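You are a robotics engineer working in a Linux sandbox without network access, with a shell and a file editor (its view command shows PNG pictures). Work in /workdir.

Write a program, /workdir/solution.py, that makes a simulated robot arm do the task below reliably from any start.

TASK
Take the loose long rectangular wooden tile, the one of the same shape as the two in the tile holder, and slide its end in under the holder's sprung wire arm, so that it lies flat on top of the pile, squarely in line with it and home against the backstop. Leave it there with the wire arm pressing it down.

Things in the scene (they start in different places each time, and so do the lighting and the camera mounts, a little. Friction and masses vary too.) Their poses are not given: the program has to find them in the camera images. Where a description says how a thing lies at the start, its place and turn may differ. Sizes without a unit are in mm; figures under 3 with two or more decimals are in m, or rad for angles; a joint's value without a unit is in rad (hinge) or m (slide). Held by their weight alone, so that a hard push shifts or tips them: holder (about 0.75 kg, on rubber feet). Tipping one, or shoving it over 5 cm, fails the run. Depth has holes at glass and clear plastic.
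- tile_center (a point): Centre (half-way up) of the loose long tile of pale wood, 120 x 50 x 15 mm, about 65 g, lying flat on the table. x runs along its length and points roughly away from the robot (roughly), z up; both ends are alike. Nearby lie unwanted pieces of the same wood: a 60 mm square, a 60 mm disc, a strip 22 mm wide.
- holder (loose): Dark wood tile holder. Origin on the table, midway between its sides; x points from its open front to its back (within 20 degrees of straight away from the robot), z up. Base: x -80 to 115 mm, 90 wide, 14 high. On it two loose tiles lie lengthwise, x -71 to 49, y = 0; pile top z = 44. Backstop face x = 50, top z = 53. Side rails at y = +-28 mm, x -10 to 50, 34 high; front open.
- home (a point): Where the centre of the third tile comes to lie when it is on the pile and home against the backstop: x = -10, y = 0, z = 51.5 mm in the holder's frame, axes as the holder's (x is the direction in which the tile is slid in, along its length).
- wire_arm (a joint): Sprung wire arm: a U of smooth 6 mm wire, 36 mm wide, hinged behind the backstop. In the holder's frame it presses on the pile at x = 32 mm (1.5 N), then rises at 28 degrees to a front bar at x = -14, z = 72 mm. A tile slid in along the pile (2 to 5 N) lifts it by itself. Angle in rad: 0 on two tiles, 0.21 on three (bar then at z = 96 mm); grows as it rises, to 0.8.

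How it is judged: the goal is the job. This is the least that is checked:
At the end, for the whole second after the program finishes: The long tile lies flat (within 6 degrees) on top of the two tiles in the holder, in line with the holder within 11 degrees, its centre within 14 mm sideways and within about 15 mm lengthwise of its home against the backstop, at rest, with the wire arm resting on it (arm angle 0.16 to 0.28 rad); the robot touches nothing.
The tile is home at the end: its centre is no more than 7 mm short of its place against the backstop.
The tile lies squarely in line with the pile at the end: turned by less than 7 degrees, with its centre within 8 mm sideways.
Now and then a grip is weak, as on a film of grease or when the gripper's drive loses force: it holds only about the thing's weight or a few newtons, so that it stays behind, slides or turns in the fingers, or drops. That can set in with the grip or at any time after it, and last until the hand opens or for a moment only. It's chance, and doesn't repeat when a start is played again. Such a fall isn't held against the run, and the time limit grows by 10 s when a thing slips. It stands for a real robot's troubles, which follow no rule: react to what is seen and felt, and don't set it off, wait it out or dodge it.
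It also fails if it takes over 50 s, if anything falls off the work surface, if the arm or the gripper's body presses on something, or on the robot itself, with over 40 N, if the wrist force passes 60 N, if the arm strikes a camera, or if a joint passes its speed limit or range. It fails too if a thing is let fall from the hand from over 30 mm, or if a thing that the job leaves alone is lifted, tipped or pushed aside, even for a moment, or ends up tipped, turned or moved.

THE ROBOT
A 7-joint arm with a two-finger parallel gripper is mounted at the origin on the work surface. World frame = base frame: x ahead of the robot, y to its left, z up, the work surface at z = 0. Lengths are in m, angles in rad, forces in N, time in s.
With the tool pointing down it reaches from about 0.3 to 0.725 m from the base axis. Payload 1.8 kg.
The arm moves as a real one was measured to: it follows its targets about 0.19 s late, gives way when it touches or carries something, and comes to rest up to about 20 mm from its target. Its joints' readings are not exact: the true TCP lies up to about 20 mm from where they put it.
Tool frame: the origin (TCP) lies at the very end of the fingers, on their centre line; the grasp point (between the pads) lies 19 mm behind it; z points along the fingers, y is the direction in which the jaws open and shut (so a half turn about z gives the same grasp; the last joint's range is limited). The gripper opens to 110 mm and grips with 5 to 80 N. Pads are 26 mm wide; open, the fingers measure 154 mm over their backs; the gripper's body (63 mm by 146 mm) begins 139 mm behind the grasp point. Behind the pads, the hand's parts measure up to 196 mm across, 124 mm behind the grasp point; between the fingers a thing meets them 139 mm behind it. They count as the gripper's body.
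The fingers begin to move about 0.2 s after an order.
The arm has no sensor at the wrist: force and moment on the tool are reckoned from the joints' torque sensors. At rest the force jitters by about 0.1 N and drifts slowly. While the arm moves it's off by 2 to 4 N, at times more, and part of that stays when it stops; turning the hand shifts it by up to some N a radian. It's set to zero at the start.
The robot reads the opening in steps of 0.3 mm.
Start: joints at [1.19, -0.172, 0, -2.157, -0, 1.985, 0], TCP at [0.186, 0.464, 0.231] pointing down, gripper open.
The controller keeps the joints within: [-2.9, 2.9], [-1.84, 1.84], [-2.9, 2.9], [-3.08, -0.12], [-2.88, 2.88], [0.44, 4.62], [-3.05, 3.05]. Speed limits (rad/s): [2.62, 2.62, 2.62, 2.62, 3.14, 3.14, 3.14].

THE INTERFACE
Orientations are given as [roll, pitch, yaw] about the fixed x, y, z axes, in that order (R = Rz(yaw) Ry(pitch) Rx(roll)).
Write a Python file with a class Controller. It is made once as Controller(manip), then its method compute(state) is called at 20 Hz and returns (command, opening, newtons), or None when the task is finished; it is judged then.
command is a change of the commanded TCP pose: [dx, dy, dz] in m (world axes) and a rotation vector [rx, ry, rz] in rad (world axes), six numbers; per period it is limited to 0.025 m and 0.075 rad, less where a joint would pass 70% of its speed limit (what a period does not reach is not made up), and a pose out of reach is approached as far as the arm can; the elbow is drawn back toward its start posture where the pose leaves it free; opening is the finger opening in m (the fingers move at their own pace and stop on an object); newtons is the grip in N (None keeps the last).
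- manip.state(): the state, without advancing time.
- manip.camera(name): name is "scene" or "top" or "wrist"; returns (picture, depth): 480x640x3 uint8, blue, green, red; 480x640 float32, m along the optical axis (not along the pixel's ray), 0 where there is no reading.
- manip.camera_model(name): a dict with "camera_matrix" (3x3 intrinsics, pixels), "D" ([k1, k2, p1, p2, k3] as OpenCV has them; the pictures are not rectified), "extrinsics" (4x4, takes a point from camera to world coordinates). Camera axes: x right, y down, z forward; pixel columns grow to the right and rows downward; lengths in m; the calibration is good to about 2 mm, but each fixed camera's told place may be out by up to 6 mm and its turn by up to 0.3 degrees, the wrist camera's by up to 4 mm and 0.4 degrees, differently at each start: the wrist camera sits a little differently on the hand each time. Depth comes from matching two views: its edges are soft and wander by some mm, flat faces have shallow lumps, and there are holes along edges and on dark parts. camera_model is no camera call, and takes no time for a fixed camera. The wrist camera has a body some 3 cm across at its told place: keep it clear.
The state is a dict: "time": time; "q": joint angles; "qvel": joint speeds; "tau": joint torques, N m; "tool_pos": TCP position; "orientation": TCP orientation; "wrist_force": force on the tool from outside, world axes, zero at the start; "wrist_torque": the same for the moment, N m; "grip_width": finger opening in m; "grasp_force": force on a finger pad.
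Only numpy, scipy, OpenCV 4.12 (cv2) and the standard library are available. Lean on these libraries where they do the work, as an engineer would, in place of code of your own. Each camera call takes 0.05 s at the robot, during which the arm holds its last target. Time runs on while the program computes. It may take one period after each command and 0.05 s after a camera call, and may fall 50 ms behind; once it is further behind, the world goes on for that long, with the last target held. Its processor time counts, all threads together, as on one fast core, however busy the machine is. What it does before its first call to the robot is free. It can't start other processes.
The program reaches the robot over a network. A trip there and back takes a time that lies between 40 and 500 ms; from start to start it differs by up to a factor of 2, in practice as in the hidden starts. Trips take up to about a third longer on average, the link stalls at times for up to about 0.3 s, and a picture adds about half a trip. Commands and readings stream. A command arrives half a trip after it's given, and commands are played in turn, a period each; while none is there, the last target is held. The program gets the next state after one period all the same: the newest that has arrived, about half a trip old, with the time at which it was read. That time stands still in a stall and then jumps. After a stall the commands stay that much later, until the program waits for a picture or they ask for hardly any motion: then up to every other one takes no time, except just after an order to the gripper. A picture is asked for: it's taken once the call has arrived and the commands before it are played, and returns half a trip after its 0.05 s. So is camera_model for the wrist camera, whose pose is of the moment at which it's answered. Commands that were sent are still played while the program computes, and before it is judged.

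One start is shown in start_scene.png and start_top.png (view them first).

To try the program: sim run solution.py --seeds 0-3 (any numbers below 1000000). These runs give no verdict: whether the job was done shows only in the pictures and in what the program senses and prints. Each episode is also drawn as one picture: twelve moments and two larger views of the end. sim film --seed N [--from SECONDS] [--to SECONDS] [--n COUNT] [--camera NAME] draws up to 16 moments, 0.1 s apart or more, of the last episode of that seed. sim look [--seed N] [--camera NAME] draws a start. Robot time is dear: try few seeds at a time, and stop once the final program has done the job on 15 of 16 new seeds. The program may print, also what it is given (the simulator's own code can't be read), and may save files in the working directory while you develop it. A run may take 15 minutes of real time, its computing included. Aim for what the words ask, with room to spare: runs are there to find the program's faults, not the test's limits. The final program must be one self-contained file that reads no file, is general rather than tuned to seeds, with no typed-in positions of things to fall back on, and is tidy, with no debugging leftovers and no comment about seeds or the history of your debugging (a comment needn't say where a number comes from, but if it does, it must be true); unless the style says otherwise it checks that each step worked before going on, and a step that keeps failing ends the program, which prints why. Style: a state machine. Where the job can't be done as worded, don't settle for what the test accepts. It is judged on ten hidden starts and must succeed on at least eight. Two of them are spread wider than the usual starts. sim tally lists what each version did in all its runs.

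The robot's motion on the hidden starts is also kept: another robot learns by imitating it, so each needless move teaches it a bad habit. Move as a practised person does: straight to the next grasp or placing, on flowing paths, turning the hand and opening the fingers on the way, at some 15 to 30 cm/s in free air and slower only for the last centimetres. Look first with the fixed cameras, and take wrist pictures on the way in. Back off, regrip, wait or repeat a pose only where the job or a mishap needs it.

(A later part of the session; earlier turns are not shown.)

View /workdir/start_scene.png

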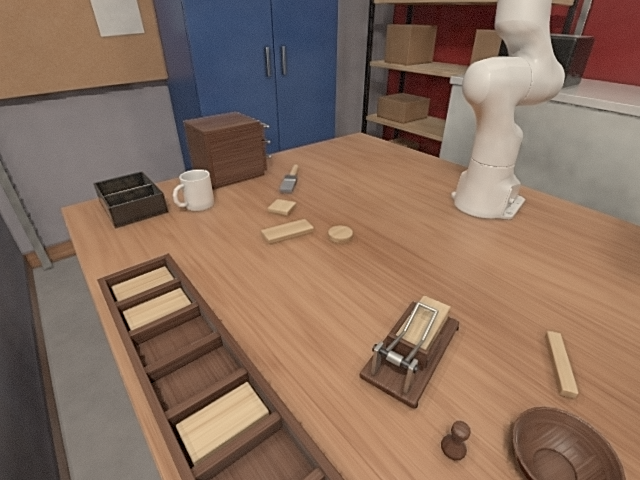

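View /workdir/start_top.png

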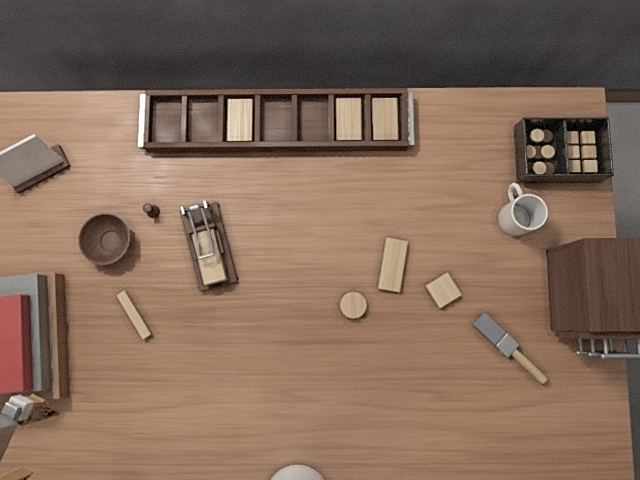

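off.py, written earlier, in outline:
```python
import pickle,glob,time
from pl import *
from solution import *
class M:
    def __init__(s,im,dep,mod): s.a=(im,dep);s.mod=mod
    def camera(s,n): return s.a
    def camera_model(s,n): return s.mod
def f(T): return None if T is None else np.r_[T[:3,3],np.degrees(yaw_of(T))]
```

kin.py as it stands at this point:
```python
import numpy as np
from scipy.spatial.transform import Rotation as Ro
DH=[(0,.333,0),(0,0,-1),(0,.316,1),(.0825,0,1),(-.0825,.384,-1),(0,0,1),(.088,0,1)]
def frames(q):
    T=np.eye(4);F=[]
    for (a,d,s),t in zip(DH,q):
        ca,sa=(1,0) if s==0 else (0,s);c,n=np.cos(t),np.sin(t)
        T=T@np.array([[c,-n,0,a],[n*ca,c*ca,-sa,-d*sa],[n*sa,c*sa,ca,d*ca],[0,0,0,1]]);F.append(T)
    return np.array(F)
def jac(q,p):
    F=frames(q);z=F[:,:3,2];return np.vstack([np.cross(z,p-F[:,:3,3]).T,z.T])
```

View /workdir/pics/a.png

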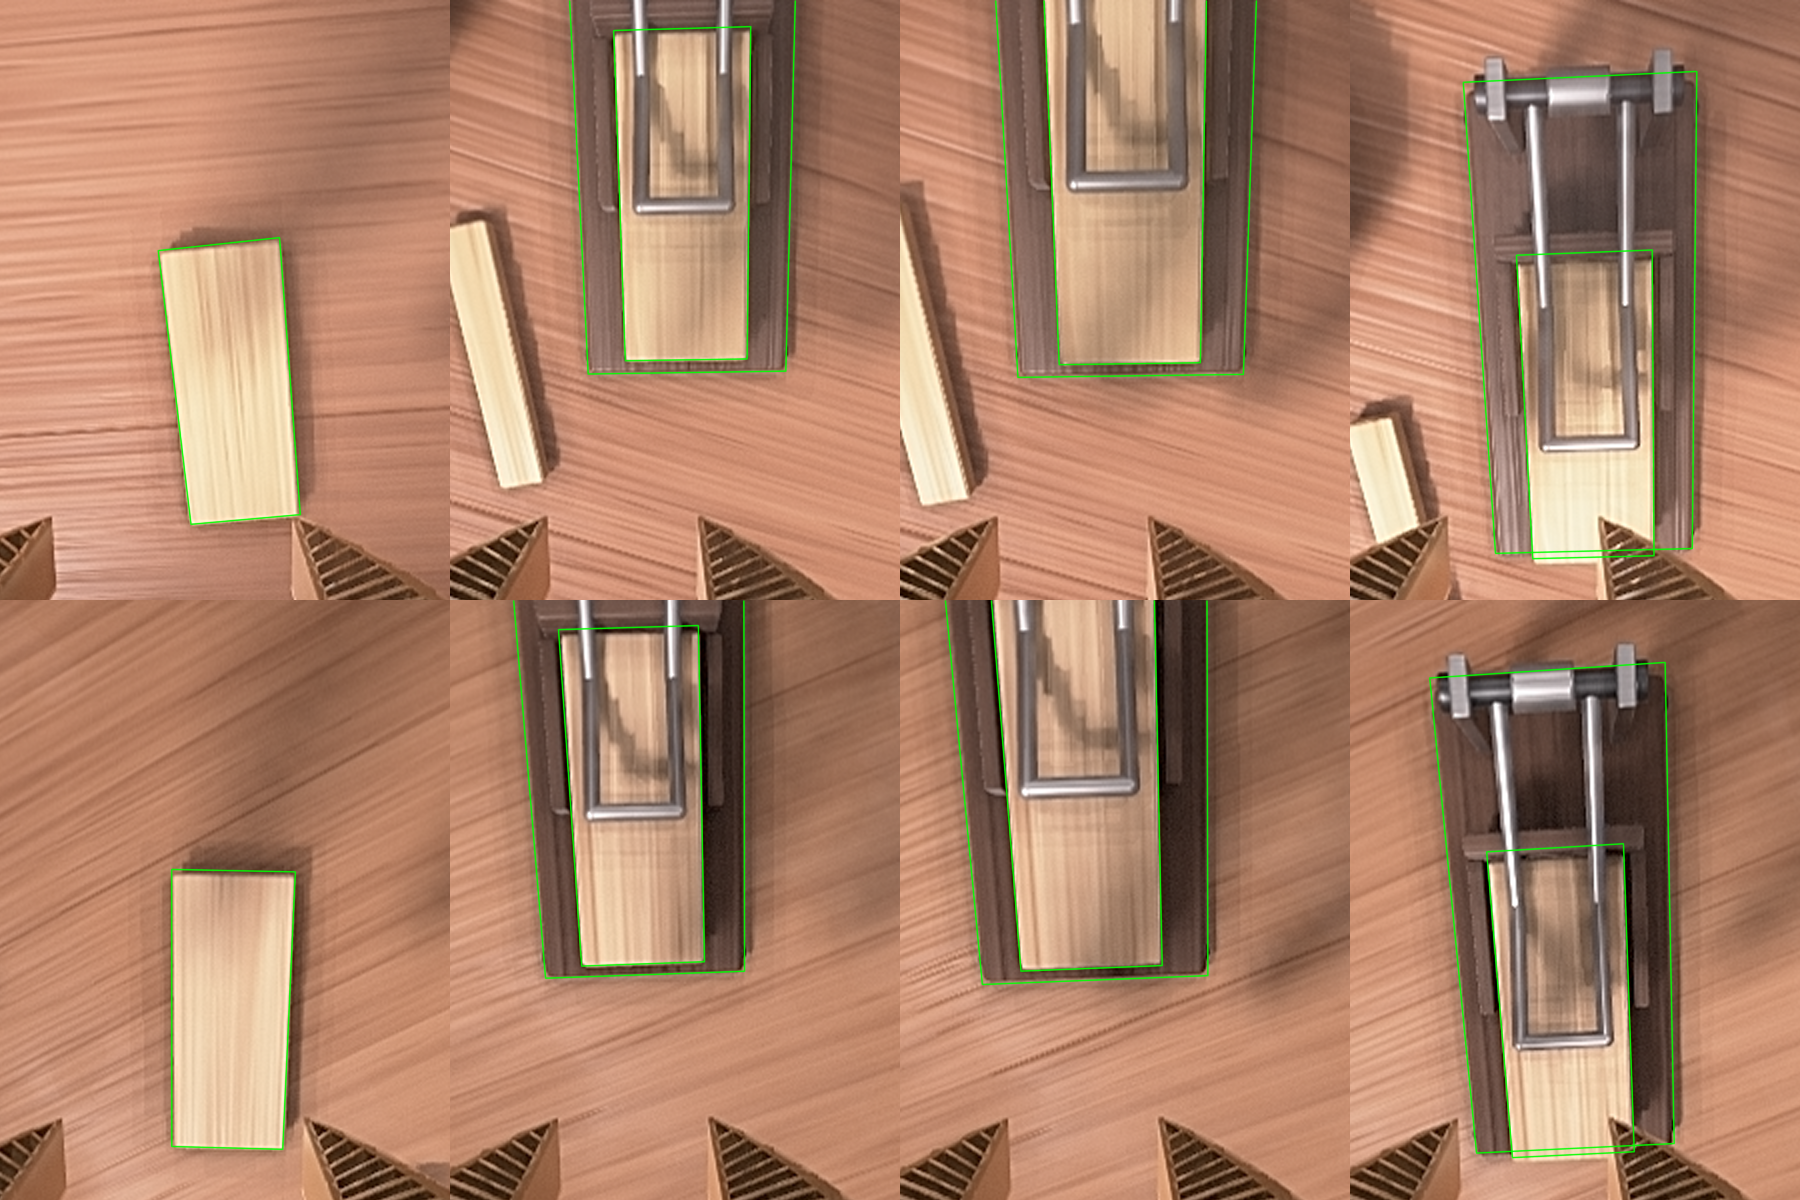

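```bash
cd /workdir; cat > cal.py <<'E'
from off import *
from kin import frames
from scipy.optimize import least_squares
X=pose(z=.3483)
obs=[]
for k,fn in enumerate(sorted(glob.glob('data/e_*'))):
    log,pics,t,h=pickle.load(open(fn,'rb'))
    for p in pics[1:]:
        c=Camera(M(p['im'],p['dep'],p['mod']),'');st=p['st1'];tool=pose(*st['tool_pos'],*st['orientation'][::-1])
        mount=inverse(tool)@c.told_pose;mount[:3,3]-=mount_error(c.cloud(),mount,st['grip_width'])
        v=View(c.cloud(),c.matrix,tool@mount);T=None
        if p['tag'] in('t1','t2'): T=v.find_flat_tile(pose(*t[:2],0,t[2]),.05);T=T if T[0,0]>0 else T@pose(yaw=np.pi)
        if p['tag'][0]=='h': T=v.find_holder(pose(*h[:2],0,h[2]),.035,.15,.1)
        obs.append((k,p['tag'],st['q'],inverse(tool)@onto_plane(tool,v.table),None if T is None else inverse(tool)@T))
        print(p['tag'],st['q'])
def res(x,show=False):
    r=[x[:7]*20,x[7:]*100];G={}
    for k,tag,q,tab,T in obs:
        tool=frames(q+x[:7])[-1]@X@displaced(np.eye(4),np.r_[0,0,0,x[7+3*k:10+3*k]])
        A=tool@tab;r.append([A[2,3]*1e3,A[0,2]*500,A[1,2]*500])
        if show:print(tag,np.array(r[-1]),None if T is None else f(tool@T))
        if T is not None:G.setdefault((k,tag[0]),[]).append(f(tool@T)[[0,1,3]]*[1e3,1e3,3])
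    for g in G.values(): r.append((g-np.mean(g,0)).ravel())
    return np.concatenate(r)
r=least_squares(res,np.zeros(13));print(np.degrees(r.x));res(r.x,True)
E
python3 cal.py
```

```text
w0 [ 1.19   -0.1707 -0.     -2.1587 -0.      1.9853  0.    ]
t0 [ 0.0163 -0.2774 -0.603  -2.5759 -0.2244  2.3199 -0.3647]
t1 [-0.1548 -0.2537 -0.4297 -2.5759 -0.1561  2.3251 -0.4153]
t2 [-0.3433 -0.1169 -0.2423 -2.6074 -0.0646  2.4768 -0.4844]
h1 [ 0.2782 -0.0126  0.2929 -2.2841  0.0211  2.2779  0.2385]
h2 [ 0.4116  0.0645  0.1599 -2.2969  0.0015  2.3416  0.2511]
h3 [ 0.5047  0.2256  0.0357 -2.0258  0.0015  2.2648  0.24  ]
w0 [ 1.19   -0.1707 -0.     -2.1587  0.      1.9854 -0.    ]
t0 [ 0.1325  0.21   -0.3835 -2.065   0.091   2.2617  0.1381]
t1 [ 0.0189  0.21   -0.2661 -2.0593  0.0855  2.2618  0.1506]
t2 [-0.1073  0.2927 -0.1346 -2.0737  0.0669  2.3442  0.1639]
h1 [ 0.1251 -0.2281  0.1143 -2.519   0.0302  2.2663  0.562 ]
h2 [ 0.1698 -0.1708  0.0714 -2.5756  0.0302  2.3856  0.5686]
h3 [ 0.1768 -0.028  -0.0178 -2.3642  0.0115  2.3498  0.5212]
[-0.0001  0.1446  0.4469 -0.3228  1.3525 -0.829   1.1084 -0.0971  0.2401 -0.0687 -0.3821  0.1919  0.113 ]
w0 [-0.7473  0.0886 -0.2682] None
t0 [-0.8362  1.3846  0.6528] None
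t1 [-0.5627  0.3136  0.1987] [ 0.3905 -0.2459  0.0144  1.4811]
t2 [-0.1974 -0.3042 -0.2646] [ 0.3905 -0.2454  0.0148  0.9812]
h1 [-0.4022 -0.0805 -0.4695] [ 0.5483  0.3036 -0.0004 17.8027]
h2 [-0.433  -0.3354 -0.0286] [ 0.5481  0.3032 -0.0003 17.559 ]
h3 [-0.2255 -0.4339 -0.3057] [ 0.5507  0.3045 -0.0002 17.6525]
w0 [ 0.6543 -0.2969  0.0802] None
t0 [ 0.534  -1.1596 -1.4184] None
t1 [0.4583 0.2018 0.0665] [  0.5825  -0.1505   0.0155 -28.1438]
t2 [0.3692 0.0726 0.3017] [  0.5822  -0.1505   0.0154 -28.2709]
h1 [ 0.3507  0.3822 -0.1597] [  0.526    0.0613   0.0002 -19.7276]
h2 [0.265  0.2667 0.3505] [  0.5254   0.0612   0.0002 -19.7099]
h3 [0.3675 0.1332 0.4918] [  0.5285   0.0601   0.0004 -19.7572]
```

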